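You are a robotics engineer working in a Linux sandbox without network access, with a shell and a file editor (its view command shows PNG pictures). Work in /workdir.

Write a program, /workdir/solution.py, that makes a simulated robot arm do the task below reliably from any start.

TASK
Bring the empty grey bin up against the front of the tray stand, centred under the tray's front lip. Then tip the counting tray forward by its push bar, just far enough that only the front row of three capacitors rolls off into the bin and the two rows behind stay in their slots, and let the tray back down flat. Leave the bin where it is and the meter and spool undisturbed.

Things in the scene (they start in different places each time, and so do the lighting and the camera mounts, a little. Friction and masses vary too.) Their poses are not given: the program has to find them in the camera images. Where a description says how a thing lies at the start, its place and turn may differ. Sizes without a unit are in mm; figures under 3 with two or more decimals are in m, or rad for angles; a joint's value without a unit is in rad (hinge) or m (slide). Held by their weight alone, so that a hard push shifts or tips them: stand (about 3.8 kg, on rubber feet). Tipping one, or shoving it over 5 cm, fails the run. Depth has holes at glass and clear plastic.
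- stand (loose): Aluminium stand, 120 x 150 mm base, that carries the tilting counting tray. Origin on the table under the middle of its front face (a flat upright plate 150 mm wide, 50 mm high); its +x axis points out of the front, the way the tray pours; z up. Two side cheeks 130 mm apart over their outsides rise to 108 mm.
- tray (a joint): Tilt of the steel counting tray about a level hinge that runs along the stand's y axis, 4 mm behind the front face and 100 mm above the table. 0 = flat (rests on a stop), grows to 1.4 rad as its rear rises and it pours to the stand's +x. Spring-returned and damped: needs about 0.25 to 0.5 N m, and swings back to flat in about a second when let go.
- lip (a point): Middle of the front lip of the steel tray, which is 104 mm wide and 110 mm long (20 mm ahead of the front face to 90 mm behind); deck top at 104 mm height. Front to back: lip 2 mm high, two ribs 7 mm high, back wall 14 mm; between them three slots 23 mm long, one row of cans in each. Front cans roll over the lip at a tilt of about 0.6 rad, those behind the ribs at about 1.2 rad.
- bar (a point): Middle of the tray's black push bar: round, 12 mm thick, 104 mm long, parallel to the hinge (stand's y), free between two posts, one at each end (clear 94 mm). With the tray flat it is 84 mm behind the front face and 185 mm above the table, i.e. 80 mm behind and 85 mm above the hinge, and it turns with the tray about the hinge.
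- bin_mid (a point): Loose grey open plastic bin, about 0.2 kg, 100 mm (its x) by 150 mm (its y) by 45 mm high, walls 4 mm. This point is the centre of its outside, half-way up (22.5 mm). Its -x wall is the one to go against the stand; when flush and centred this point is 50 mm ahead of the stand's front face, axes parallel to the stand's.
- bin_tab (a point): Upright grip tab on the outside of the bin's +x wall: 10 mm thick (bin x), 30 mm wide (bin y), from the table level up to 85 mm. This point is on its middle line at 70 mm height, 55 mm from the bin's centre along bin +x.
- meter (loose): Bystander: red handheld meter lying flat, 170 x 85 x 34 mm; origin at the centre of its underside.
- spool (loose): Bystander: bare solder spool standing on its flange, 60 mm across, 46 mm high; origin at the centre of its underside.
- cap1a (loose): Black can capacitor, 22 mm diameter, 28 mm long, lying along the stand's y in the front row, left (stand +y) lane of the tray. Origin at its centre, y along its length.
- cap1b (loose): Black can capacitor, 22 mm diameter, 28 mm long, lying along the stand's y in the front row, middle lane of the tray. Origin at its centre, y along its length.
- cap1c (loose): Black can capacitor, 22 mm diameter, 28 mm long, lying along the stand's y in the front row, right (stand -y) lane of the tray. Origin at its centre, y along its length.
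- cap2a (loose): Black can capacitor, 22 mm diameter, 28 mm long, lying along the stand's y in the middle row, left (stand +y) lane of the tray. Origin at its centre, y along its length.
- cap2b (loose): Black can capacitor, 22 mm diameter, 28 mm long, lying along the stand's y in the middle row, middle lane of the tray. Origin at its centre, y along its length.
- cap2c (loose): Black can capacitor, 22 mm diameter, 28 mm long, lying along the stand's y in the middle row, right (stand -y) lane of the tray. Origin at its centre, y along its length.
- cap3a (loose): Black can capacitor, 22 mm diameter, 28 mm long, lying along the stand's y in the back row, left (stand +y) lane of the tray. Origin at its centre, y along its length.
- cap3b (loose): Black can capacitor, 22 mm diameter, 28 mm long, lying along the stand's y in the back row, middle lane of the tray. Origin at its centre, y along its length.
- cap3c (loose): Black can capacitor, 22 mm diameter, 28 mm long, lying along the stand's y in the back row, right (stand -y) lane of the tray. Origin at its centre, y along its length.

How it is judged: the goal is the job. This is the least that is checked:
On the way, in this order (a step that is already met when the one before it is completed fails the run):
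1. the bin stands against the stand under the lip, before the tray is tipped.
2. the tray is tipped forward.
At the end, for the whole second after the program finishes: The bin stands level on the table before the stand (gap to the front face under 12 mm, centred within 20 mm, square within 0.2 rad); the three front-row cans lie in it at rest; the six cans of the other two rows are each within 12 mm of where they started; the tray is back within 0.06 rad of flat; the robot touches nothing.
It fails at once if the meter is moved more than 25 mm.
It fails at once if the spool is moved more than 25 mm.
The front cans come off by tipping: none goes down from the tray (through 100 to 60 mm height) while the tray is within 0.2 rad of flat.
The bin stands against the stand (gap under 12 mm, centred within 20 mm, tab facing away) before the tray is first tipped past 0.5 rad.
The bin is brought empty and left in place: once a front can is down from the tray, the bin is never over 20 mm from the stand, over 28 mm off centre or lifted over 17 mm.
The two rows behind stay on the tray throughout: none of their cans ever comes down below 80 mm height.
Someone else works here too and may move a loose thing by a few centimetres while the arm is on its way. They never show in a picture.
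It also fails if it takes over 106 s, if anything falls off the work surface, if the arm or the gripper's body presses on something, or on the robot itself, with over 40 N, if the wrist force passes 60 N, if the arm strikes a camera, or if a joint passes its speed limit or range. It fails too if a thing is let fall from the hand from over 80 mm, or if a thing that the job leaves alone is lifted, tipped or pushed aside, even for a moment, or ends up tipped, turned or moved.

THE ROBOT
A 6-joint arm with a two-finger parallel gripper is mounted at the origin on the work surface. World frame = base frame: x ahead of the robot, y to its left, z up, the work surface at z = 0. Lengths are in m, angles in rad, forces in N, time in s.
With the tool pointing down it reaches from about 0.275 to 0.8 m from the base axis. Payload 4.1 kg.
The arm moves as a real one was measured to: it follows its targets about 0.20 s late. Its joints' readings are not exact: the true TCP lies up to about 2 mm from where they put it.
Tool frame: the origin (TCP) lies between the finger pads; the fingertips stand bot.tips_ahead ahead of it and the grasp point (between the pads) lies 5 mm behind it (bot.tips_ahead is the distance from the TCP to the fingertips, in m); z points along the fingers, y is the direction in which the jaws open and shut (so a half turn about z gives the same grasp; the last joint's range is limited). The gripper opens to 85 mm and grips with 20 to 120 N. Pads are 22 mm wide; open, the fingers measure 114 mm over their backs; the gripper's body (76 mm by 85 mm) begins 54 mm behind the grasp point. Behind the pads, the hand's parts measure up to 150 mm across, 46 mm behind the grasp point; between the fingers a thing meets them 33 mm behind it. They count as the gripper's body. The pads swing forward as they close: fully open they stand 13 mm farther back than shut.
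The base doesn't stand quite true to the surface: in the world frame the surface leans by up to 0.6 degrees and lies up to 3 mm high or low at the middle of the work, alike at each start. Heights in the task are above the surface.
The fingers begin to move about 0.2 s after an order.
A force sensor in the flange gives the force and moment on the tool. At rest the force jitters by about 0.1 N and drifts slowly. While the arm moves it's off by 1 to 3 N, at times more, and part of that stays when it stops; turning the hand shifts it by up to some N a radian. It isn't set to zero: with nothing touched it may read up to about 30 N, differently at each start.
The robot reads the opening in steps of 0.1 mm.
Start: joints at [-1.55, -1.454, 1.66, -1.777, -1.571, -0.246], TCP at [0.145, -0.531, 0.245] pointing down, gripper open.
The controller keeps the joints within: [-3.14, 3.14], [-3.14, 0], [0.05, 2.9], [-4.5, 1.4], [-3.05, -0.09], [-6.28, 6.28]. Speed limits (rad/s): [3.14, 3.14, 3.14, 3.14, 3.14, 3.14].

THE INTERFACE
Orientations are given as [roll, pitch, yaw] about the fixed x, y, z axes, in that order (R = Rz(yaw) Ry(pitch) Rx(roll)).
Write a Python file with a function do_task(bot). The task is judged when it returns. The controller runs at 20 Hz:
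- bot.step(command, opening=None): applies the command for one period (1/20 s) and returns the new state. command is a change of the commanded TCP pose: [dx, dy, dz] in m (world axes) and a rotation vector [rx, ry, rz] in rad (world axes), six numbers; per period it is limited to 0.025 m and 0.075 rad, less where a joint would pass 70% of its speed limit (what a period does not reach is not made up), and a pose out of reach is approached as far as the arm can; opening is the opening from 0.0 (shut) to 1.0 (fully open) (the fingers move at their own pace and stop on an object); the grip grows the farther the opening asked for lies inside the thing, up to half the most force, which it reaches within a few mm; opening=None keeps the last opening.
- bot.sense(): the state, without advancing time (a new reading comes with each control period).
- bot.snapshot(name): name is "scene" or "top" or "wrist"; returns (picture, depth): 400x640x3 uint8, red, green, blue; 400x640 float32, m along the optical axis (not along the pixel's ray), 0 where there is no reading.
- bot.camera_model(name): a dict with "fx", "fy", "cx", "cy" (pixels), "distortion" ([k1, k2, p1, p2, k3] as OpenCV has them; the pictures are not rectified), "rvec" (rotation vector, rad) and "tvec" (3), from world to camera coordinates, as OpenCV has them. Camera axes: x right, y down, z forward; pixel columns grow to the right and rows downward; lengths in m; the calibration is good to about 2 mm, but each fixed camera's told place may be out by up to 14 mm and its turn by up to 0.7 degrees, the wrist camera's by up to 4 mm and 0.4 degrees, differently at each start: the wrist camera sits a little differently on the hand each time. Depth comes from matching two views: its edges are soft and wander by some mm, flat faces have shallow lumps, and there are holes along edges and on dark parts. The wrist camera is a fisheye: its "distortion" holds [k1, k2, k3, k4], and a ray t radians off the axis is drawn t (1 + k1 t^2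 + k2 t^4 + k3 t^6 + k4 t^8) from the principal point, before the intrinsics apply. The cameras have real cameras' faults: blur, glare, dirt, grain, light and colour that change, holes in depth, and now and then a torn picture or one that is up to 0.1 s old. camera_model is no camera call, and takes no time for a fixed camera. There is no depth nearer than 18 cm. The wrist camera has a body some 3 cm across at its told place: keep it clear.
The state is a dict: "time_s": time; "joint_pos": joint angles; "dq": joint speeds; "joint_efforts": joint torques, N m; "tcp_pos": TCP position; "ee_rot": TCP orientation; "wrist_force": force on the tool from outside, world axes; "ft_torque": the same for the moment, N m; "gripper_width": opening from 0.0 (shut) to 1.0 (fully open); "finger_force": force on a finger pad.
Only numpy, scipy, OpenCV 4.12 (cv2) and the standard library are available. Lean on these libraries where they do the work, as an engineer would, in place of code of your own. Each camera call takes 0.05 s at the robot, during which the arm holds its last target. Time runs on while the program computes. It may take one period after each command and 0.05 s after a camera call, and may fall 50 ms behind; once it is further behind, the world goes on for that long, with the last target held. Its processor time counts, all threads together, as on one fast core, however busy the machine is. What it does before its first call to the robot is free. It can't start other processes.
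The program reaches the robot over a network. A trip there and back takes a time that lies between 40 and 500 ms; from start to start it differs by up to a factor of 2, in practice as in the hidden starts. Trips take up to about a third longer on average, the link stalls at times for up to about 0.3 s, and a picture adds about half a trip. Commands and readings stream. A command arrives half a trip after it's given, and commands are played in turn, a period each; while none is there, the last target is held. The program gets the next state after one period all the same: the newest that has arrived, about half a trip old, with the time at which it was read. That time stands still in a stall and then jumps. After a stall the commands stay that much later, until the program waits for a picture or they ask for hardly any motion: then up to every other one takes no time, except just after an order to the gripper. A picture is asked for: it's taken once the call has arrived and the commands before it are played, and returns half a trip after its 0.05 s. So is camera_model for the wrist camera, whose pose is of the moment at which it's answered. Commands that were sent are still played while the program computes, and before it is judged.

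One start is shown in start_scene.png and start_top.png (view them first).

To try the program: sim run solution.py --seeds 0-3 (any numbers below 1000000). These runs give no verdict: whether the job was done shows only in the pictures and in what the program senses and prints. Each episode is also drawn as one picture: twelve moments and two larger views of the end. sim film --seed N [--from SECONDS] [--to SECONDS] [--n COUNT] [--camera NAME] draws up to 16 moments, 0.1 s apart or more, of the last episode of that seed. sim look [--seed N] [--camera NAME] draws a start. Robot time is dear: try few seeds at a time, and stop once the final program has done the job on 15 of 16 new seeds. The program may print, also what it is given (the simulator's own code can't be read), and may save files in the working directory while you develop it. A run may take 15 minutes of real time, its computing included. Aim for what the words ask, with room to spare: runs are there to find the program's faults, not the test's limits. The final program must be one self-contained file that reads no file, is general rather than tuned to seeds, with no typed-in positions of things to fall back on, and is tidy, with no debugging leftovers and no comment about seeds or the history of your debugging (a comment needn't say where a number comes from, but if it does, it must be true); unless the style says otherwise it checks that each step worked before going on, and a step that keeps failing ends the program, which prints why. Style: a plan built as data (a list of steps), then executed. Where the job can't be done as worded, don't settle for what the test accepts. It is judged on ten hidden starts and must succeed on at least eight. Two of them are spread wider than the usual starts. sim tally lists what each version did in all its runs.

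View /workdir/start_scene.png

View /workdir/start_top.png

```bash
cd /workdir; ls -la; sim --help; sim run --help; sim look --help; sim film --help; nproc; python3 -c "import matplotlib; print('mpl')"
```

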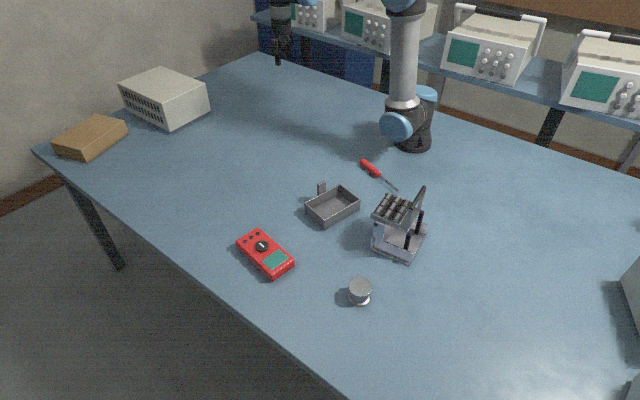

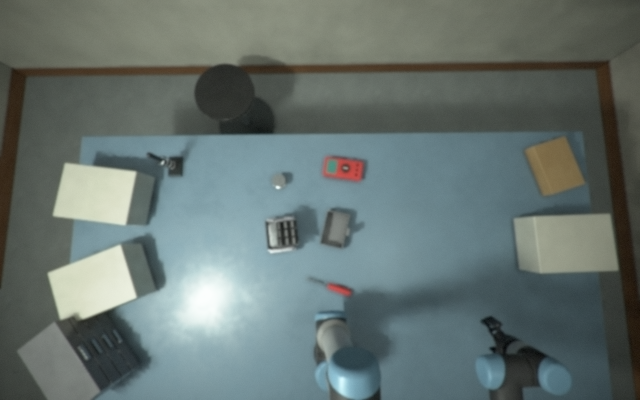

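```text
total 720
drwxr-xr-x  3 agent agent   4096 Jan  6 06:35 .
drwxr-xr-x 23 root  root    4096 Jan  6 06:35 ..
drwxr-xr-x  2 agent agent   4096 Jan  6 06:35 pics
-rw-r--r--  1 agent agent 451309 Jan  1  1970 start_scene.png
-rw-r--r--  1 agent agent 270105 Jan  1  1970 start_top.png
usage: sim [-h] {run,look,film,tally} ...

positional arguments:
  {run,look,film,tally}

options:
  -h, --help            show this help message and exit
usage: sim run [-h] [--seeds SEEDS] [--film] program

positional arguments:
  program

options:
  -h, --help     show this help message and exit
  --seeds SEEDS
  --film
usage: sim look [-h] [--seed SEED] [--camera CAMERA]

options:
  -h, --help       show this help message and exit
  --seed SEED
  --camera CAMERA
usage: sim film [-h] [--seed SEED] [--from START] [--to STOP] [--n N]
                [--camera CAMERA]

options:
  -h, --help       show this help message and exit
  --seed SEED
  --from START
  --to STOP
  --n N
  --camera CAMERA
4
Traceback (most recent call last):
  File "<string>", line 1, in <module>
    import matplotlib; print('mpl')
    ^^^^^^^^^^^^^^^^^
ModuleNotFoundError: No module named 'matplotlib'
```

```bash
cd /workdir; mkdir -p d; cat > probe.py <<'E'
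import numpy as np, pickle, time
def do_task(bot):
    out={}
    s=bot.sense(); print(s, bot.tips_ahead)
    for n in ("scene","top","wrist"):
        out[n]=(bot.snapshot(n),bot.camera_model(n)); print(n,out[n][1], bot.sense()['time_s'])
    out['s']=bot.sense()
    pickle.dump(out,open('d/p%d.pkl'%int(time.time()*1000),'wb'))
    print([a for a in dir(bot) if not a.startswith('_')])
E
sim run probe.py --seeds 0-7; ls d pics
```

```text
seed 0: ran (2.42 s)
  peaks (forces smoothed over 0.04 s; joint_speed as a share of its limit): {'wrist_N': 0.02, 'joint_speed': 0.0}
  printed:
    {'time_s': 0.0, 'joint_pos': array([-1.550112, -1.4535  ,  1.66002 , -1.777296, -1.5708  , -0.24612 ]), 'dq': array([ 0.00101156, -0.00035039, -0.00213897, -0.00049131, -0.0016652 ,
           -0.00050155]), 'joint_efforts': array([ 6.32516701e-02, -2.76652690e+01, -2.26809971e+01, -2.57024017e+00,
            3.87646369e-03,  1.96539651e-02]), 'tcp_pos': array([ 0.14500265, -0.53051602,  0.24529605]), 'ee_rot': array([-3.14159126e+00,  2.06091977e-05, -1.30399200e+00]), 'wrist_force': array([  4.00764342,   7.55333288, -12.64230451]), 'ft_torque': array([ 0.25822198, -0.01330274,  0.07520437]), 'finger_force': 0.0, 'gripper_width': 1.0} 0.014
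    scene {'fx': 381.4611111111111, 'fy': 381.4611111111111, 'cx': 319.5, 'cy': 199.5, 'distortion': array([-0.,  0.,  0.,  0.,  0.]), 'rvec': array([ 1.14921878,  2.33183031, -0.97573752]), 'tvec': array([ 0.35577465, -0.24737684,  1.51983379])} 0.2167
    top {'fx': 290.0888888888889, 'fy': 290.0888888888889, 'cx': 326.87777777777774, 'cy': 200.47777777777776, 'distortion': array([0., 0., 0., 0., 0.]), 'rvec': array([ 2.13967071, -2.16798895,  0.13841225]), 'tvec': array([0.00121572, 0.64111635, 1.18809257])} 0.525
    wrist {'fx': 152.5, 'fy': 152.2, 'cx': 320.5, 'cy': 197.15, 'distortion': array([ 0.1013, -0.0175,  0.    ,  0.    ]), 'rvec': array([-0.40876612,  3.05247255,  0.40694879]), 'tvec': array([-0.02176817,  0.49746085,  0.52328742])} 1.0333
    ['IKError', 'camera_model', 'sense', 'snapshot', 'step', 'tips_ahead']
seed 1: ran (2.53 s)
  peaks (forces smoothed over 0.04 s; joint_speed as a share of its limit): {'wrist_N': 0.02, 'joint_speed': 0.0}
  printed:
    {'time_s': 0.0, 'joint_pos': array([-1.5501  , -1.4535  ,  1.660008, -1.777308, -1.5708  , -0.246096]), 'dq': array([-0.00026224,  0.00054755, -0.00186729,  0.00019866,  0.00187939,
            0.0011057 ]), 'joint_efforts': array([  0.07391067, -27.72972395, -22.65666959,  -2.56294058,
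             0.05819236,   0.0457656 ]), 'tcp_pos': array([ 0.14500916, -0.53052147,  0.24530306]), 'ee_rot': array([ 3.14158820e+00, -2.66767054e-06, -1.30400400e+00]), 'wrist_force': array([ 1.08355252, -7.3073027 , -3.26286239]), 'ft_torque': array([0.02894767, 0.00126481, 0.02562642]), 'finger_force': 0.0, 'gripper_width': 1.0} 0.014
    scene {'fx': 381.4611111111111, 'fy': 381.4611111111111, 'cx': 319.5, 'cy': 199.5, 'distortion': array([-0.,  0.,  0.,  0.,  0.]), 'rvec': array([ 1.18149994,  2.30393933, -0.97772413]), 'tvec': array([ 0.34255532, -0.27392882,  1.49157668])} 0.2333
    top {'fx': 290.0888888888889, 'fy': 290.0888888888889, 'cx': 326.87777777777774, 'cy': 200.47777777777776, 'distortion': array([0., 0., 0., 0., 0.]), 'rvec': array([ 2.1220711 , -2.16623952,  0.13792563]), 'tvec': array([0.03040188, 0.62711029, 1.20015299])} 0.575
    wrist {'fx': 152.5, 'fy': 152.2, 'cx': 320.5, 'cy': 197.15, 'distortion': array([ 0.1013, -0.0175,  0.    ,  0.    ]), 'rvec': array([-0.40876672,  3.05247257,  0.40694885]), 'tvec': array([-0.02177148,  0.49746014,  0.52328888])} 1.1417
    ['IKError', 'camera_model', 'sense', 'snapshot', 'step', 'tips_ahead']
seed 2: ran (2.48 s)
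  peaks (forces smoothed over 0.04 s; joint_speed as a share of its limit): {'wrist_N': 0.02, 'joint_speed': 0.0}
  printed:
    {'time_s': 0.0, 'joint_pos': array([-1.550088, -1.453488,  1.660008, -1.777296, -1.570812, -0.246084]), 'dq': array([-0.00049195, -0.00060251,  0.00087705,  0.00093993,  0.00098685,
           -0.00185599]), 'joint_efforts': array([ 6.34282476e-02, -2.77730513e+01, -2.26829180e+01, -2.57122005e+00,
            8.33652760e-03, -3.54138187e-02]), 'tcp_pos': array([ 0.14501237, -0.53051767,  0.24529546]), 'ee_rot': array([ 3.14158240e+00,  2.35325415e-05, -1.30400400e+00]), 'wrist_force': array([ -0.30097645,  -2.69698338, -10.87762389]), 'ft_torque': array([ 0.04900196, -0.16546252,  0.04144767]), 'finger_force': 0.0, 'gripper_width': 1.0} 0.014
    scene {'fx': 381.4611111111111, 'fy': 381.4611111111111, 'cx': 319.5, 'cy': 199.5, 'distortion': array([-0.,  0.,  0.,  0.,  0.]), 'rvec': array([ 1.16885314,  2.32838684, -1.00751307]), 'tvec': array([ 0.37459653, -0.26930312,  1.51657303])} 0.2333
    top {'fx': 290.0888888888889, 'fy': 290.0888888888889, 'cx': 326.87777777777774, 'cy': 200.47777777777776, 'distortion': array([0., 0., 0., 0., 0.]), 'rvec': array([ 2.1752342 , -2.14341326,  0.17123549]), 'tvec': array([-0.01491701,  0.64619411,  1.2127589 ])} 0.5583
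    wrist {'fx': 152.5, 'fy': 152.2, 'cx': 320.5, 'cy': 197.15, 'distortion': array([ 0.1013, -0.0175,  0.    ,  0.    ]), 'rvec': array([-0.40876636,  3.05247251,  0.40694865]), 'tvec': array([-0.02177043,  0.49746035,  0.52328845])} 1.0667
    ['IKError', 'camera_model', 'sense', 'snapshot', 'step', 'tips_ahead']
seed 3: ran (2.72 s)
  peaks (forces smoothed over 0.04 s; joint_speed as a share of its limit): {'wrist_N': 0.02, 'joint_speed': 0.0}
  printed:
    {'time_s': 0.0, 'joint_pos': array([-1.550088, -1.4535  ,  1.659996, -1.777296, -1.570776, -0.246096]), 'dq': array([-7.95303676e-04,  1.14319168e-03, -9.27355518e-05,  1.30660282e-03,
           -4.93180998e-04, -1.42342311e-03]), 'joint_efforts': array([ 2.22888401e-02, -2.78458455e+01, -2.26939915e+01, -2.51607525e+00,
            3.15312916e-02, -7.05608075e-03]), 'tcp_pos': array([ 0.14502177, -0.53052056,  0.24530766]), 'ee_rot': array([-3.14157383e+00, -8.51453732e-06, -1.30399200e+00]), 'wrist_force': array([3.59759116, 0.06305514, 0.48738466]), 'ft_torque': array([-0.01284947, -0.04476903,  0.03696976]), 'finger_force': 0.0, 'gripper_width': 1.0} 0.014
    scene {'fx': 381.4611111111111, 'fy': 381.4611111111111, 'cx': 319.5, 'cy': 199.5, 'distortion': array([-0.,  0.,  0.,  0.,  0.]), 'rvec': array([ 1.17030552,  2.32722511, -1.00053043]), 'tvec': array([ 0.37975629, -0.26757439,  1.51387593])} 0.275
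    top {'fx': 290.0888888888889, 'fy': 290.0888888888889, 'cx': 326.87777777777774, 'cy': 200.47777777777776, 'distortion': array([0., 0., 0., 0., 0.]), 'rvec': array([ 2.18919203, -2.13888366,  0.1043538 ]), 'tvec': array([-2.31918009e-04,  6.16922899e-01,  1.23166118e+00])} 0.675
    wrist {'fx': 152.5, 'fy': 152.2, 'cx': 320.5, 'cy': 197.15, 'distortion': array([ 0.1013, -0.0175,  0.    ,  0.    ]), 'rvec': array([-0.40876643,  3.05247256,  0.40694888]), 'tvec': array([-0.02176855,  0.49745959,  0.52328842])} 1.3083
    ['IKError', 'camera_model', 'sense', 'snapshot', 'step', 'tips_ahead']
seed 4: ran (2.4 s)
  peaks (forces smoothed over 0.04 s; joint_speed as a share of its limit): {'wrist_N': 0.02, 'joint_speed': 0.0}
  printed:
    {'time_s': 0.0, 'joint_pos': array([-1.5501  , -1.453488,  1.660008, -1.777296, -1.570788, -0.246096]), 'dq': array([-1.10880368e-04,  6.59031652e-04, -8.18260061e-04, -5.46897598e-04,
           -9.79473721e-04, -6.33791520e-05]), 'joint_efforts': array([ 5.48561471e-02, -2.78111887e+01, -2.26942117e+01, -2.55172785e+00,
           -3.56215986e-02, -2.69048768e-02]), 'tcp_pos': array([ 0.14501223, -0.53051928,  0.24529546]), 'ee_rot': array([-3.14157963e+00,  1.76857977e-05, -1.30400400e+00]), 'wrist_force': array([-9.04150846, -0.8267328 , -2.6943856 ]), 'ft_torque': array([-0.04325857,  0.2484984 ,  0.08865557]), 'finger_force': 0.0, 'gripper_width': 1.0} 0.014
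    scene {'fx': 381.4611111111111, 'fy': 381.4611111111111, 'cx': 319.5, 'cy': 199.5, 'distortion': array([-0.,  0.,  0.,  0.,  0.]), 'rvec': array([ 1.17723059,  2.29256091, -1.01392634]), 'tvec': array([ 0.33057228, -0.23767141,  1.53834359])} 0.2333
    top {'fx': 290.0888888888889, 'fy': 290.0888888888889, 'cx': 326.87777777777774, 'cy': 200.47777777777776, 'distortion': array([0., 0., 0., 0., 0.]), 'rvec': array([ 2.14494765, -2.13368866,  0.13078166]), 'tvec': array([0.01246431, 0.6325116 , 1.19850386])} 0.5417
    wrist {'fx': 152.5, 'fy': 152.2, 'cx': 320.5, 'cy': 197.15, 'distortion': array([ 0.1013, -0.0175,  0.    ,  0.    ]), 'rvec': array([-0.40876656,  3.05247247,  0.40694894]), 'tvec': array([-0.0217734 ,  0.49746031,  0.52328927])} 1.0167
    ['IKError', 'camera_model', 'sense', 'snapshot', 'step', 'tips_ahead']
seed 5: ran (2.78 s)
  peaks (forces smoothed over 0.04 s; joint_speed as a share of its limit): {'wrist_N': 0.02, 'joint_speed': 0.0}
  printed:
    {'time_s': 0.0, 'joint_pos': array([-1.550088, -1.4535  ,  1.660008, -1.77732 , -1.570788, -0.24612 ]), 'dq': array([ 0.00059097,  0.00216687, -0.00119236, -0.00136875,  0.00043842,
           -0.00053051]), 'joint_efforts': array([ 5.97180850e-02, -2.79012758e+01, -2.27434440e+01, -2.52907282e+00,
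           -4.88140059e-02,  2.28765147e-02]), 'tcp_pos': array([ 0.14501871, -0.53052277,  0.24530426]), 'ee_rot': array([-3.14158840e+00, -1.72296569e-05, -1.30396800e+00]), 'wrist_force': array([ 1.66631759, -8.86162308, -1.75518422]), 'ft_torque': array([-0.61186692, -0.06080353, -0.2870444 ]), 'finger_force': 0.0, 'gripper_width': 1.0} 0.014
    scene {'fx': 381.4611111111111, 'fy': 381.4611111111111, 'cx': 319.5, 'cy': 199.5, 'distortion': array([-0.,  0.,  0.,  0.,  0.]), 'rvec': array([ 1.11442513,  2.3421007 , -0.99702381]), 'tvec': array([ 0.39911717, -0.2341489 ,  1.50723229])} 0.3
    top {'fx': 290.0888888888889, 'fy': 290.0888888888889, 'cx': 326.87777777777774, 'cy': 200.47777777777776, 'distortion': array([0., 0., 0., 0., 0.]), 'rvec': array([ 2.14038412, -2.18492243,  0.15373332]), 'tvec': array([0.00793022, 0.62520905, 1.19630986])} 0.6917
    wrist {'fx': 152.5, 'fy': 152.2, 'cx': 320.5, 'cy': 197.15, 'distortion': array([ 0.1013, -0.0175,  0.    ,  0.    ]), 'rvec': array([-0.40876657,  3.05247257,  0.40694899]), 'tvec': array([-0.02176814,  0.49746044,  0.52328766])} 1.3583
    ['IKError', 'camera_model', 'sense', 'snapshot', 'step', 'tips_ahead']
seed 6: ran (3.28 s)
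  peaks (forces smoothed over 0.04 s; joint_speed as a share of its limit): {'wrist_N': 0.02, 'joint_speed': 0.0}
  printed:
    {'time_s': 0.0, 'joint_pos': array([-1.550112, -1.453512,  1.660008, -1.777308, -1.570812, -0.246084]), 'dq': array([-9.05351489e-04,  1.81097898e-03, -1.58618994e-04, -6.92339960e-04,
           -7.19412330e-04,  7.40431640e-05]), 'joint_efforts': array([ 3.95717080e-02, -2.78163766e+01, -2.26861701e+01, -2.50566532e+00,
            5.53777416e-02,  2.19719860e-02]), 'tcp_pos': array([ 0.14499967, -0.53052228,  0.24530946]), 'ee_rot': array([ 3.14157363e+00, -1.13829162e-05, -1.30402800e+00]), 'wrist_force': array([-3.88115845, 10.09900209,  1.1118543 ]), 'ft_torque': array([ 0.31667242,  0.14171667, -0.26901018]), 'finger_force': 0.0, 'gripper_width': 1.0} 0.014
    scene {'fx': 381.4611111111111, 'fy': 381.4611111111111, 'cx': 319.5, 'cy': 199.5, 'distortion': array([-0.,  0.,  0.,  0.,  0.]), 'rvec': array([ 1.17113392,  2.33110526, -0.9793791 ]), 'tvec': array([ 0.35719538, -0.2679156 ,  1.51425039])} 0.3417
    top {'fx': 290.0888888888889, 'fy': 290.0888888888889, 'cx': 326.87777777777774, 'cy': 200.47777777777776, 'distortion': array([0., 0., 0., 0., 0.]), 'rvec': array([ 2.17988011, -2.14518586,  0.12949221]), 'tvec': array([-0.02150642,  0.63734347,  1.20760112])} 0.8167
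    wrist {'fx': 152.5, 'fy': 152.2, 'cx': 320.5, 'cy': 197.15, 'distortion': array([ 0.1013, -0.0175,  0.    ,  0.    ]), 'rvec': array([-0.4087662 ,  3.05247215,  0.40694896]), 'tvec': array([-0.02177089,  0.49745961,  0.52328905])} 1.825
    ['IKError', 'camera_model', 'sense', 'snapshot', 'step', 'tips_ahead']
seed 7: ran (2.88 s)
  peaks (forces smoothed over 0.04 s; joint_speed as a share of its limit): {'wrist_N': 0.02, 'joint_speed': 0.0}
  printed:
    {'time_s': 0.0, 'joint_pos': array([-1.550112, -1.453488,  1.659996, -1.77732 , -1.570788, -0.246108]), 'dq': array([-0.0006441 ,  0.00029242, -0.00019699,  0.00044121,  0.0013981 ,
           -0.00156631]), 'joint_efforts': array([  0.05357984, -27.76095859, -22.7260102 ,  -2.45878932,
            -0.02932644,  -0.06836375]), 'tcp_pos': array([ 0.14500608, -0.53053132,  0.24530366]), 'ee_rot': array([-3.14158840e+00, -1.72296058e-05, -1.30400400e+00]), 'wrist_force': array([ 2.13179938, -7.0837917 ,  0.76663263]), 'ft_torque': array([-0.15667885, -0.0613609 , -0.07356586]), 'finger_force': 0.0, 'gripper_width': 1.0} 0.014
    scene {'fx': 381.4611111111111, 'fy': 381.4611111111111, 'cx': 319.5, 'cy': 199.5, 'distortion': array([-0.,  0.,  0.,  0.,  0.]), 'rvec': array([ 1.17872887,  2.31286964, -1.01277672]), 'tvec': array([ 0.36419836, -0.25314078,  1.48211251])} 0.3167
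    top {'fx': 290.0888888888889, 'fy': 290.0888888888889, 'cx': 326.87777777777774, 'cy': 200.47777777777776, 'distortion': array([0., 0., 0., 0., 0.]), 'rvec': array([ 2.16907282, -2.10051825,  0.14074222]), 'tvec': array([-0.00269732,  0.63285646,  1.18064968])} 0.75
    wrist {'fx': 152.5, 'fy': 152.2, 'cx': 320.5, 'cy': 197.15, 'distortion': array([ 0.1013, -0.0175,  0.    ,  0.    ]), 'rvec': array([-0.40876632,  3.05247251,  0.40694911]), 'tvec': array([-0.02177565,  0.49745804,  0.52329161])} 1.4583
    ['IKError', 'camera_model', 'sense', 'snapshot', 'step', 'tips_ahead']
8 run
d:
p1799217333535.pkl
p1799217333550.pkl
p1799217333568.pkl
p1799217333647.pkl
p1799217337570.pkl
p1799217337847.pkl
p1799217338123.pkl
p1799217338223.pkl

pics:
```

```bash
cd /workdir; cat > v1.py <<'E'
import numpy as np, pickle, glob, cv2
from scipy.spatial.transform import Rotation as Ro
fs=sorted(glob.glob('d/p*.pkl'))
def cloud(d,m):
    v,u=np.mgrid[:400,:640]
    P=np.dstack([(u-m['cx'])/m['fx']*d,(v-m['cy'])/m['fy']*d,d])
    R=Ro.from_rotvec(m['rvec']).as_matrix()
    return (P-m['tvec'])@R
T=[];S=[];H=[];H2=[]
for f in fs:
    o=pickle.load(open(f,'rb'))
    (im,d),m=o['top']; P=cloud(d,m)
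    T.append(cv2.resize(im[130:330,190:450,::-1],None,fx=1.8,fy=1.8))
    h=cv2.applyColorMap(np.clip((P[...,2]+.02)/.2*255,0,255).astype('u1'),cv2.COLORMAP_TURBO);h[d==0]=0
    H.append(cv2.resize(h[130:330,190:450],None,fx=1.8,fy=1.8,interpolation=0))
    (im,d),m=o['scene']; P=cloud(d,m)
    S.append(cv2.resize(im[130:330,210:470,::-1],None,fx=1.8,fy=1.8))
    h=cv2.applyColorMap(np.clip((P[...,2]+.02)/.2*255,0,255).astype('u1'),cv2.COLORMAP_TURBO);h[d==0]=0
    H2.append(cv2.resize(h[130:330,210:470],None,fx=1.8,fy=1.8,interpolation=0))
for k in (0,4):
  cv2.imwrite('pics/a%d.png'%k,np.vstack([np.hstack(x[k:k+4]) for x in (T,H,S,H2)]))
(im,d),m=o['wrist']
cv2.imwrite('pics/w.png',np.hstack([im[...,::-1],cv2.applyColorMap(np.clip(d*300,0,255).astype('u1'),cv2.COLORMAP_TURBO)]))
R=Ro.from_rotvec(m['rvec']).as_matrix(); C=-R.T@m['tvec']; Rt=Ro.from_euler('xyz',o['s']['ee_rot']).as_matrix()
print(Rt.T@(C-o['s']['tcp_pos']), Rt.T@R.T)
for n in ('top','scene'):
  m=o[n][1];R=Ro.from_rotvec(m['rvec']).as_matrix();print(-R.T@m['tvec'])
E
python3 v1.py
```

View /workdir/pics/a0.png

View /workdir/pics/a4.png

View /workdir/pics/w.png

```text
[ 0.06718294  0.02212301 -0.12939503] [[-5.71254670e-04 -9.65081062e-01 -2.61950793e-01]
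 [ 9.99999837e-01 -5.57727852e-04 -1.25985451e-04]
 [-2.45110802e-05 -2.61950822e-01  9.65081223e-01]]
[ 0.49260035 -0.00885079  1.27367039]
[1.2362328  0.46654584 0.86393575]
```

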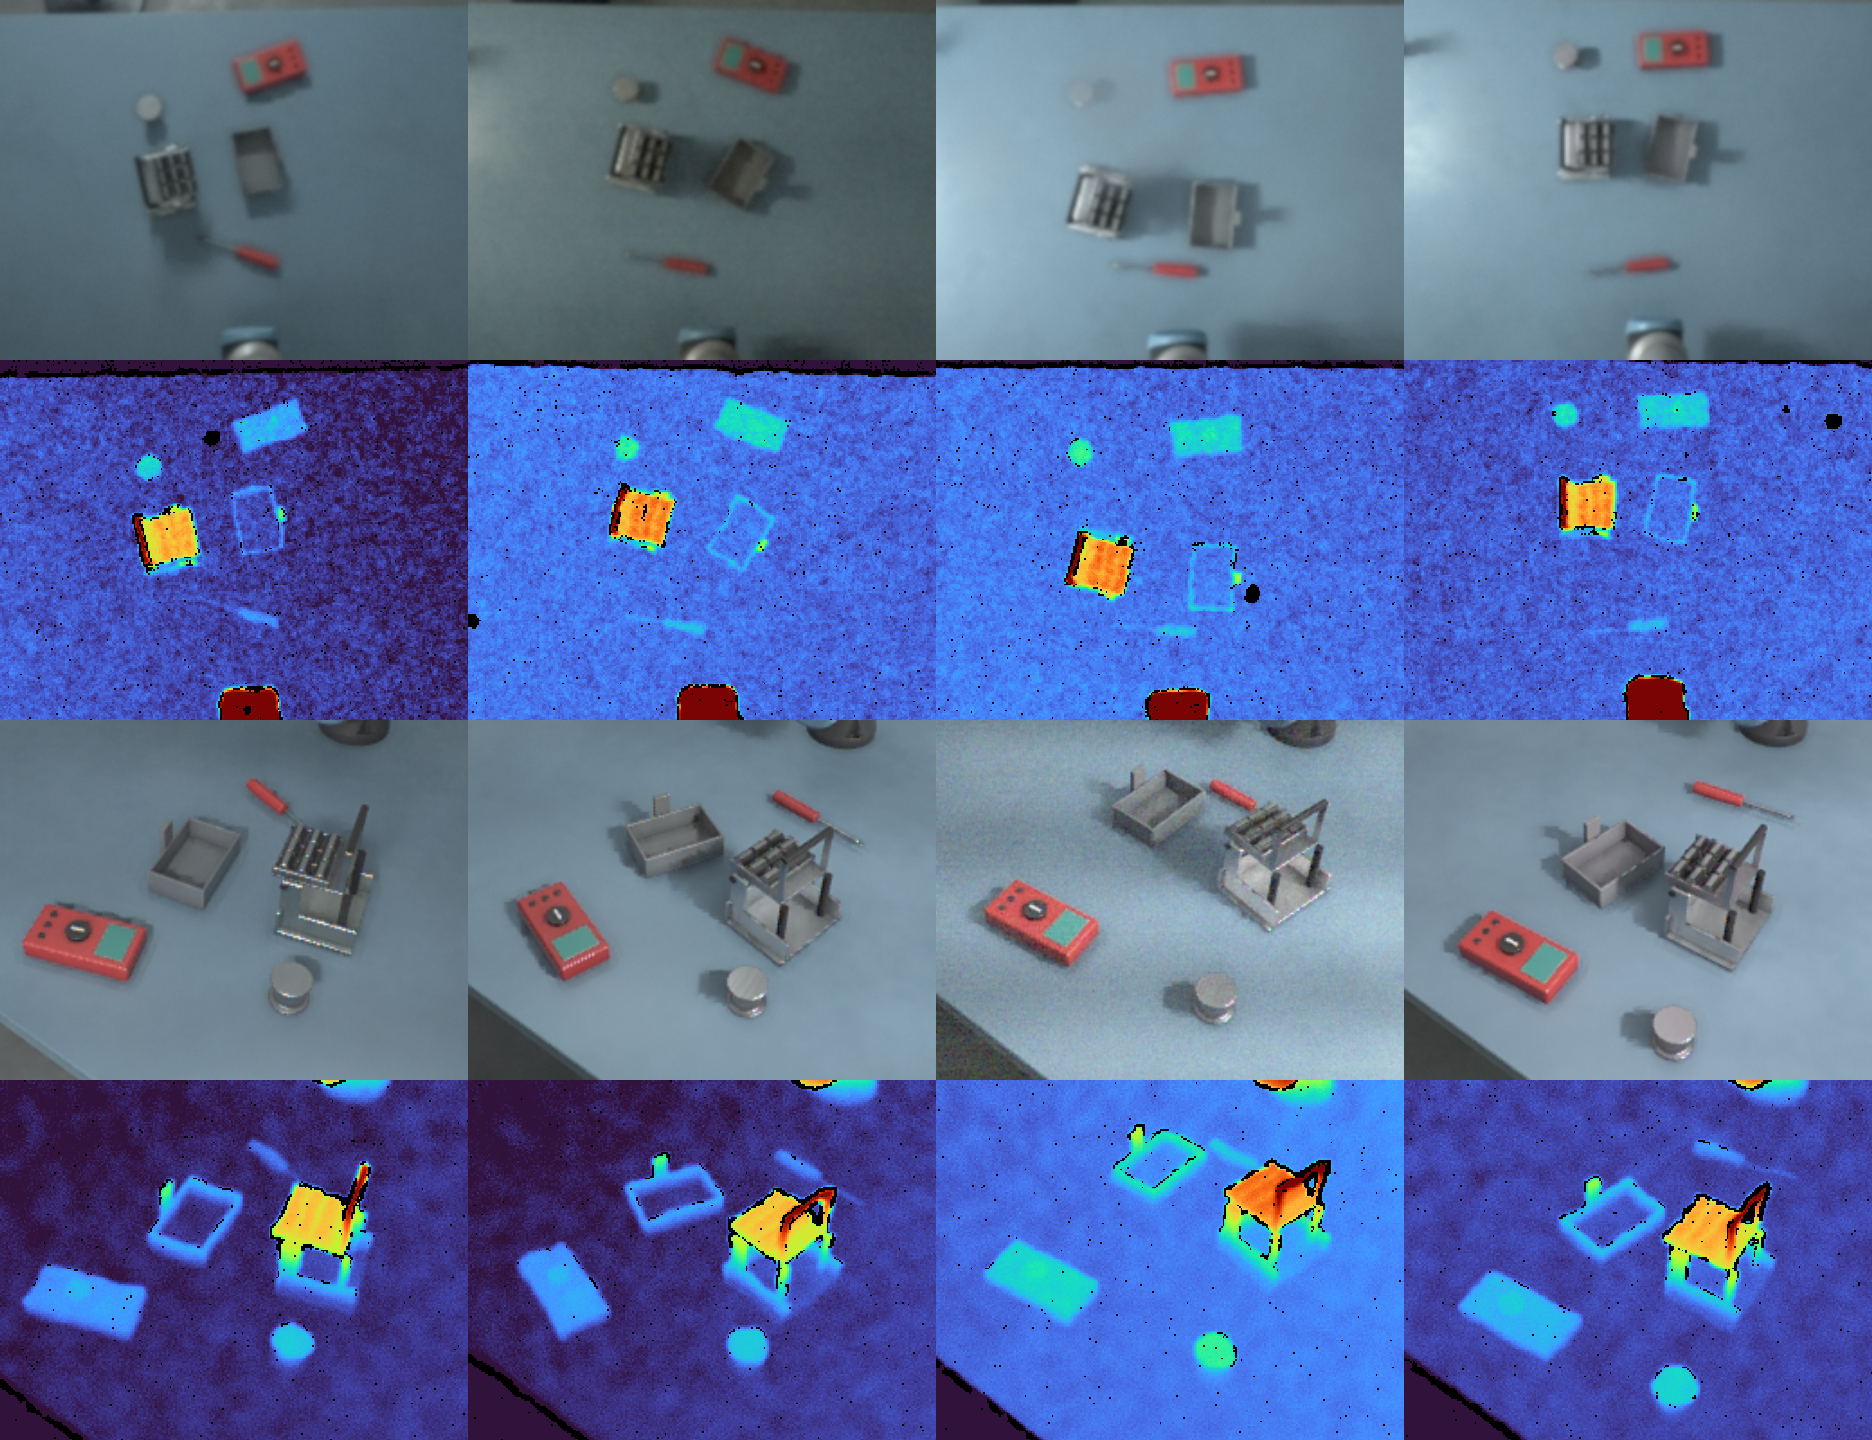

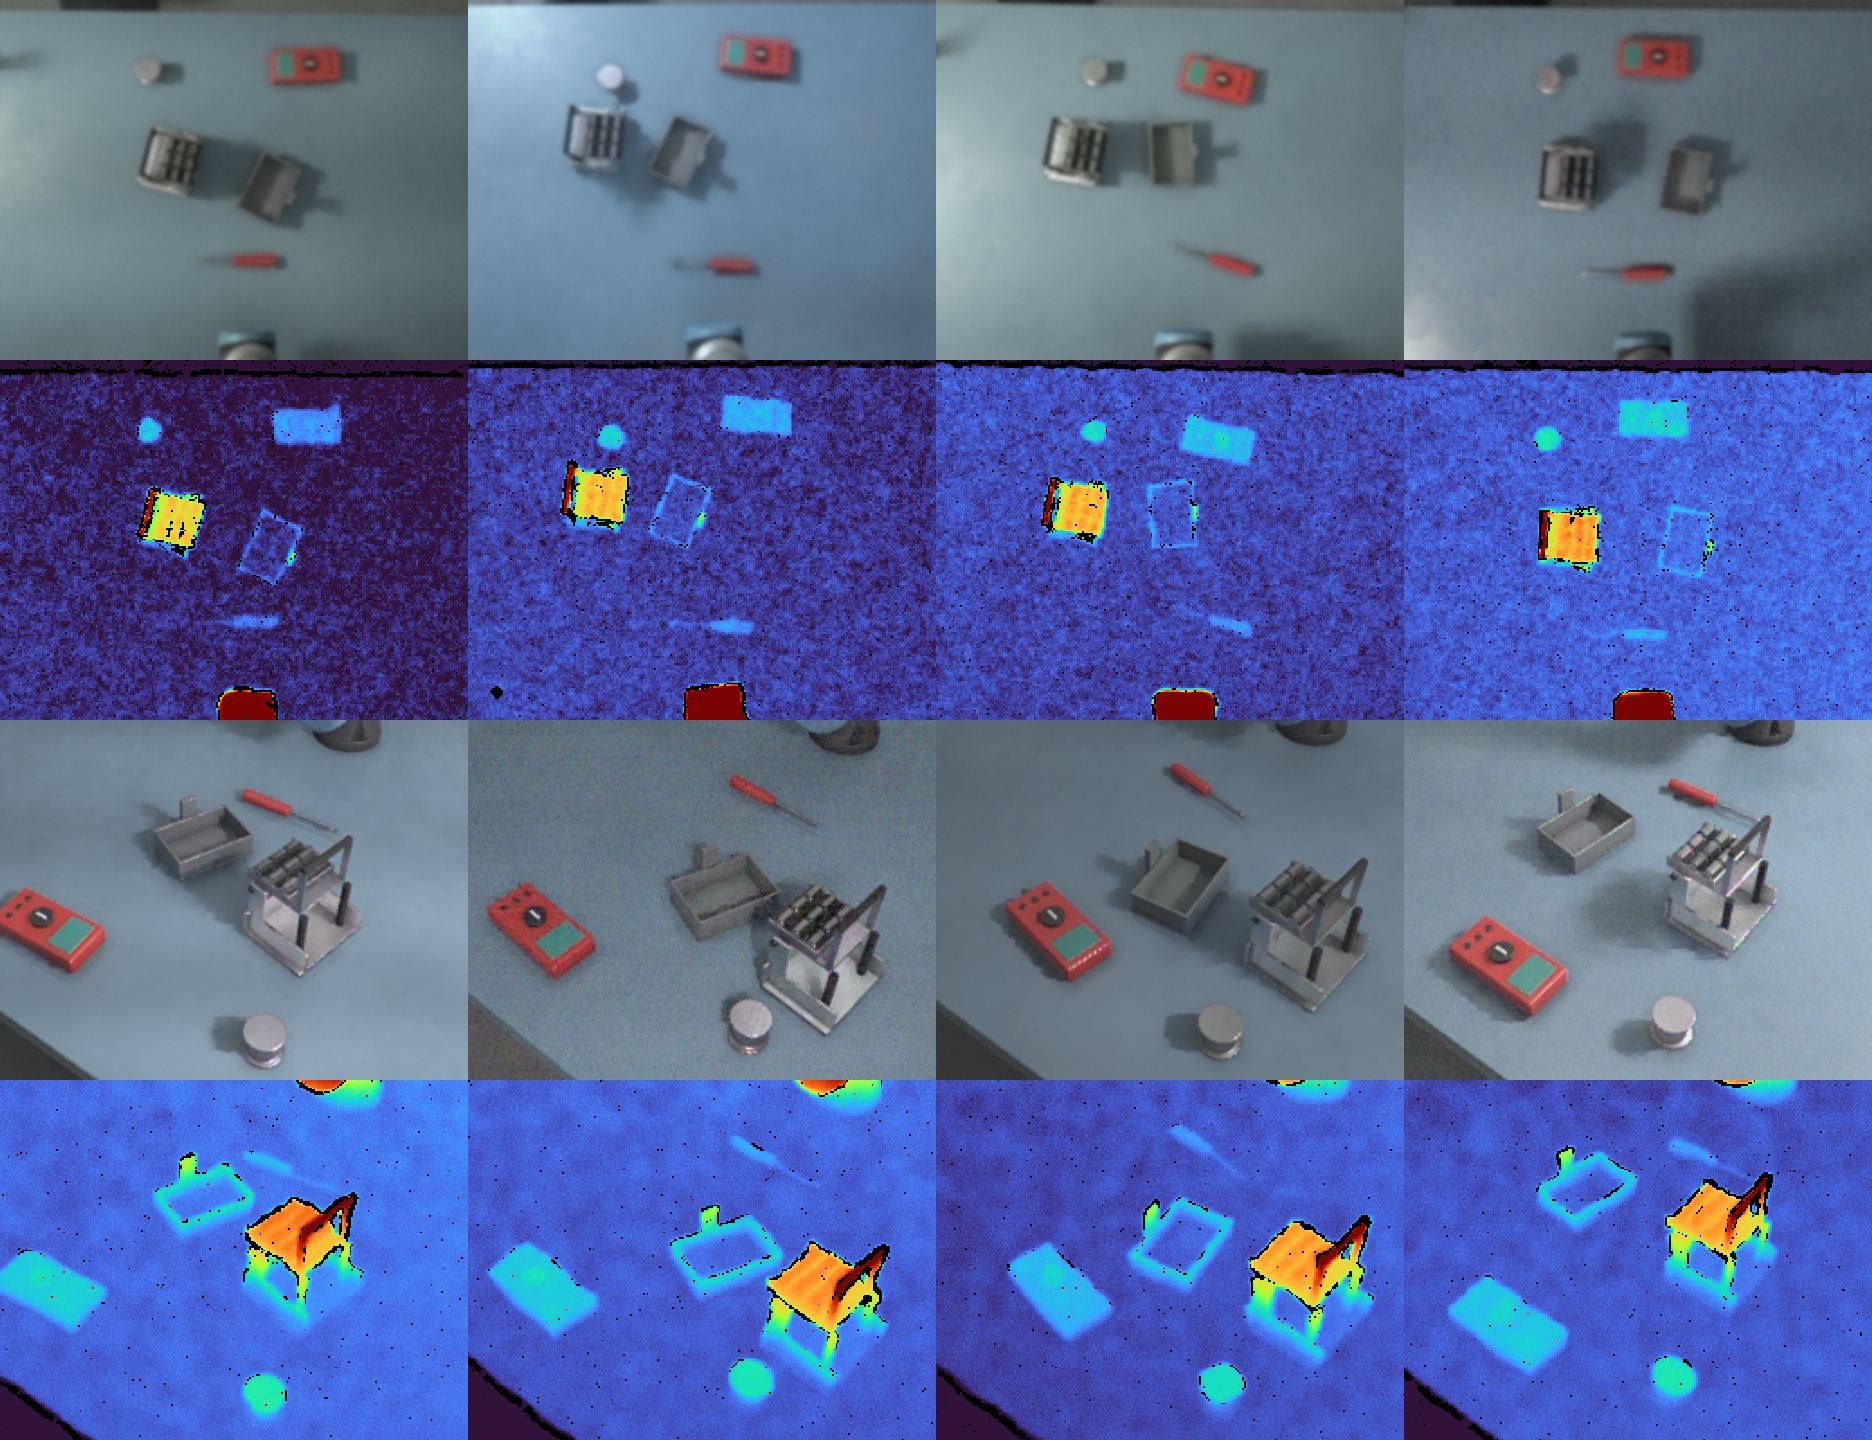

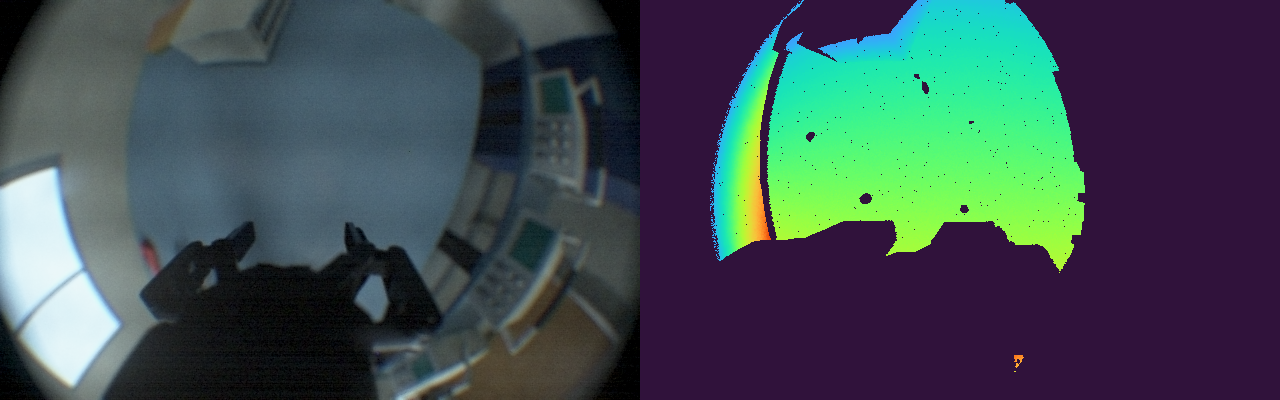

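```bash
cd /workdir; cat > lib.py <<'E'
import numpy as np, cv2
from scipy.spatial.transform import Rotation
def pixel_rays(m, fisheye):
    v,u=np.mgrid[:400,:640]
    x=(u-m['cx'])/m['fx']; y=(v-m['cy'])/m['fy']
    if fisheye:
        t=np.linspace(0,1.35,400); k=m['distortion']
        rd=t*(1+k[0]*t**2+k[1]*t**4+k[2]*t**6+k[3]*t**8)
        r=np.maximum(np.hypot(x,y),1e-9)
        s=np.tan(np.interp(r,rd,t,right=np.nan))/r
        x,y=x*s,y*s
    return np.dstack([x,y,np.ones_like(x)])
def cloud(d,m,fish=False):
    P=pixel_rays(m,fish)*np.where(d>0,d,np.nan)[...,None]
    R=Rotation.from_rotvec(m['rvec']).as_matrix()
    return (P-m['tvec'])@R
def level(P,c=(.55,0),r=.35):
    Q=P.reshape(-1,3); Q=Q[np.isfinite(Q[:,2])]
    Q=Q[(np.hypot(Q[:,0]-c[0],Q[:,1]-c[1])<r)&(abs(Q[:,2])<.05)][::3]
    A=np.c_[Q[:,:2],np.ones(len(Q))]; p=np.array([0,0,np.median(Q[:,2])])
    for t in (.015,.008,.005):
        k=abs(Q[:,2]-A@p)<t; p=np.linalg.lstsq(A[k],Q[k,2],rcond=None)[0]
    P=P.copy(); P[...,2]-=P[...,0]*p[0]+P[...,1]*p[1]+p[2]
    return P,p
E
cat > probe2.py <<'E'
import pickle,time
E
cat lib.py >> probe2.py; cat >> probe2.py <<'E'
def do_task(bot):
    s=bot.sense(); st={'p':s['tcp_pos'].copy(),'yaw':s['ee_rot'][2]}
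    def go(p,yaw,v=.3):
        d=np.array(p)-st['p']; dy=yaw-st['yaw']
        n=int(20*1.5*max(np.linalg.norm(d)/v,abs(dy)/1.2,.3))
        u=np.linspace(0,1,n+1); u=np.diff(u*u*(3-2*u))
        for k in u: bot.step(np.r_[d*k,0,0,dy*k])
        st['p']=np.array(p); st['yaw']=yaw
        for i in range(12): s=bot.step(np.zeros(6))
    out=[]
    def snap(n):
        im,d=bot.snapshot(n); m=bot.camera_model(n); s=bot.step(np.zeros(6)); out.append((n,im,d,m,s)); print(n,s['time_s'],(s['tcp_pos']-st['p']).round(4),s['wrist_force'].round(1)); return d,m
    snap('scene')
    d,m=snap('top'); P,_=level(cloud(d,m))
    k=(P[...,2]>.1)&(P[...,2]<.14)&(abs(P[...,0]-.58)<.25)&(abs(P[...,1])<.35)
    c=np.median(P[k],0); print(c)
    k=(P[...,2]>.015)&(P[...,2]<.09)&(abs(P[...,0]-c[0])<.14)&(abs(P[...,1]-c[1]+.23)<.13)
    b=np.median(P[k],0); print(b)
    go([.2,-.45,.3],-1.2)
    go([b[0]-.067,b[1],.27],0); snap('wrist')
    go([b[0]-.067,b[1],.16],0); snap('wrist'); snap('scene')
    go([b[0]-.067,b[1],.27],0)
    go([c[0]-.067,c[1]-.03,.27],0); snap('wrist')
    go([c[0],c[1]+.02,.27],-1.57); snap('wrist')
    go([c[0]+.067,c[1]-.03,.27],-3.14); snap('wrist');snap('scene')
    pickle.dump(out,open('d/q%d.pkl'%int(c[0]*1e4),'wb'))
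E
sim run probe2.py --seeds 0-2; ls d
```

```text
seed 0: ran (18.27 s)
  peaks (forces smoothed over 0.04 s; joint_speed as a share of its limit): {'wrist_N': 1.25, 'joint_speed': 0.4}
  printed:
    scene 0.275 [0. 0. 0.] [  4.    7.6 -12.6]
    top 0.6167 [ 0. -0.  0.] [  4.1   7.5 -12.5]
    [0.46226207 0.16460269 0.11807116]
    [ 0.42260331 -0.0890045   0.02221783]
    wrist 4.85 [ 0. -0.  0.] [ -5.1   2.6 -13. ]
    wrist 6.525 [ 0. -0.  0.] [ -5.    3.3 -12.8]
    scene 6.8833 [ 0. -0.  0.] [ -5.    3.3 -12.6]
    wrist 10.2583 [-0. -0. -0.] [ -5.3   2.5 -12.5]
    wrist 13.3333 [ 0. -0.  0.] [  5.8   6.9 -12.8]
    wrist 16.4 [ 0. -0.  0.] [  9.4  -3.6 -12.9]
    scene 16.8 [0. 0. 0.] [  9.6  -3.5 -12.6]
seed 1: ran (19.29 s)
  peaks (forces smoothed over 0.04 s; joint_speed as a share of its limit): {'wrist_N': 1.25, 'joint_speed': 0.4}
  printed:
    scene 0.275 [-0.  0. -0.] [ 1.  -7.4 -3.5]
    top 0.6917 [ 0. -0.  0.] [ 1.  -7.3 -3.2]
    [0.51124809 0.18990895 0.11966754]
    [ 0.56166739 -0.02235314  0.02205434]
    wrist 5.6583 [0. 0. 0.] [ 2.6 -0.9 -2.8]
    wrist 7.425 [-0.  0. -0.] [ 3.  -0.7 -2.9]
    scene 7.8333 [ 0. -0.  0.] [ 3.2 -0.7 -2.9]
    wrist 11.1 [0. 0. 0.] [ 3.4 -1.  -3.1]
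    wrist 14.25 [ 0. -0. -0.] [-0.3 -7.8 -3.3]
    wrist 17.4 [ 0.  0. -0.] [-7.7 -4.6 -3. ]
    scene 17.8 [ 0.  0. -0.] [-8.  -4.6 -3.3]
seed 2: ran (18.85 s)
  peaks (forces smoothed over 0.04 s; joint_speed as a share of its limit): {'wrist_N': 1.25, 'joint_speed': 0.4}
  printed:
    scene 0.2833 [-0. -0.  0.] [ -0.5  -2.7 -11.1]
    top 0.6667 [-0. -0.  0.] [ -0.2  -2.7 -11. ]
    [0.56558282 0.15329343 0.11757178]
    [ 0.52444341 -0.08526013  0.02236628]
    wrist 5.1917 [-0.  0.  0.] [ -0.5  -0.7 -10.7]
    wrist 6.9083 [-0. -0.  0.] [ -0.7  -0.6 -10.7]
    scene 7.2833 [-0. -0.  0.] [ -0.9  -0.7 -10.8]
    wrist 10.6583 [ 0. -0.  0.] [ -0.6  -0.8 -11.2]
    wrist 13.7833 [-0. -0.  0.] [ -0.8  -3.6 -11. ]
    wrist 16.9917 [-0. -0.  0.] [ -3.4  -3.3 -10.8]
    scene 17.3667 [-0.  0.  0.] [ -3.4  -3.2 -10.9]
seed 0 drawn, picture: /workdir/pics/film_11_0.png
seed 1 drawn, picture: /workdir/pics/film_11_1.png
seed 2 drawn, picture: /workdir/pics/film_11_2.png
3 run
p1799217333535.pkl
p1799217333550.pkl
p1799217333568.pkl
p1799217333647.pkl
p1799217337570.pkl
p1799217337847.pkl
p1799217338123.pkl
p1799217338223.pkl
q4622.pkl
q5112.pkl
q5655.pkl
```

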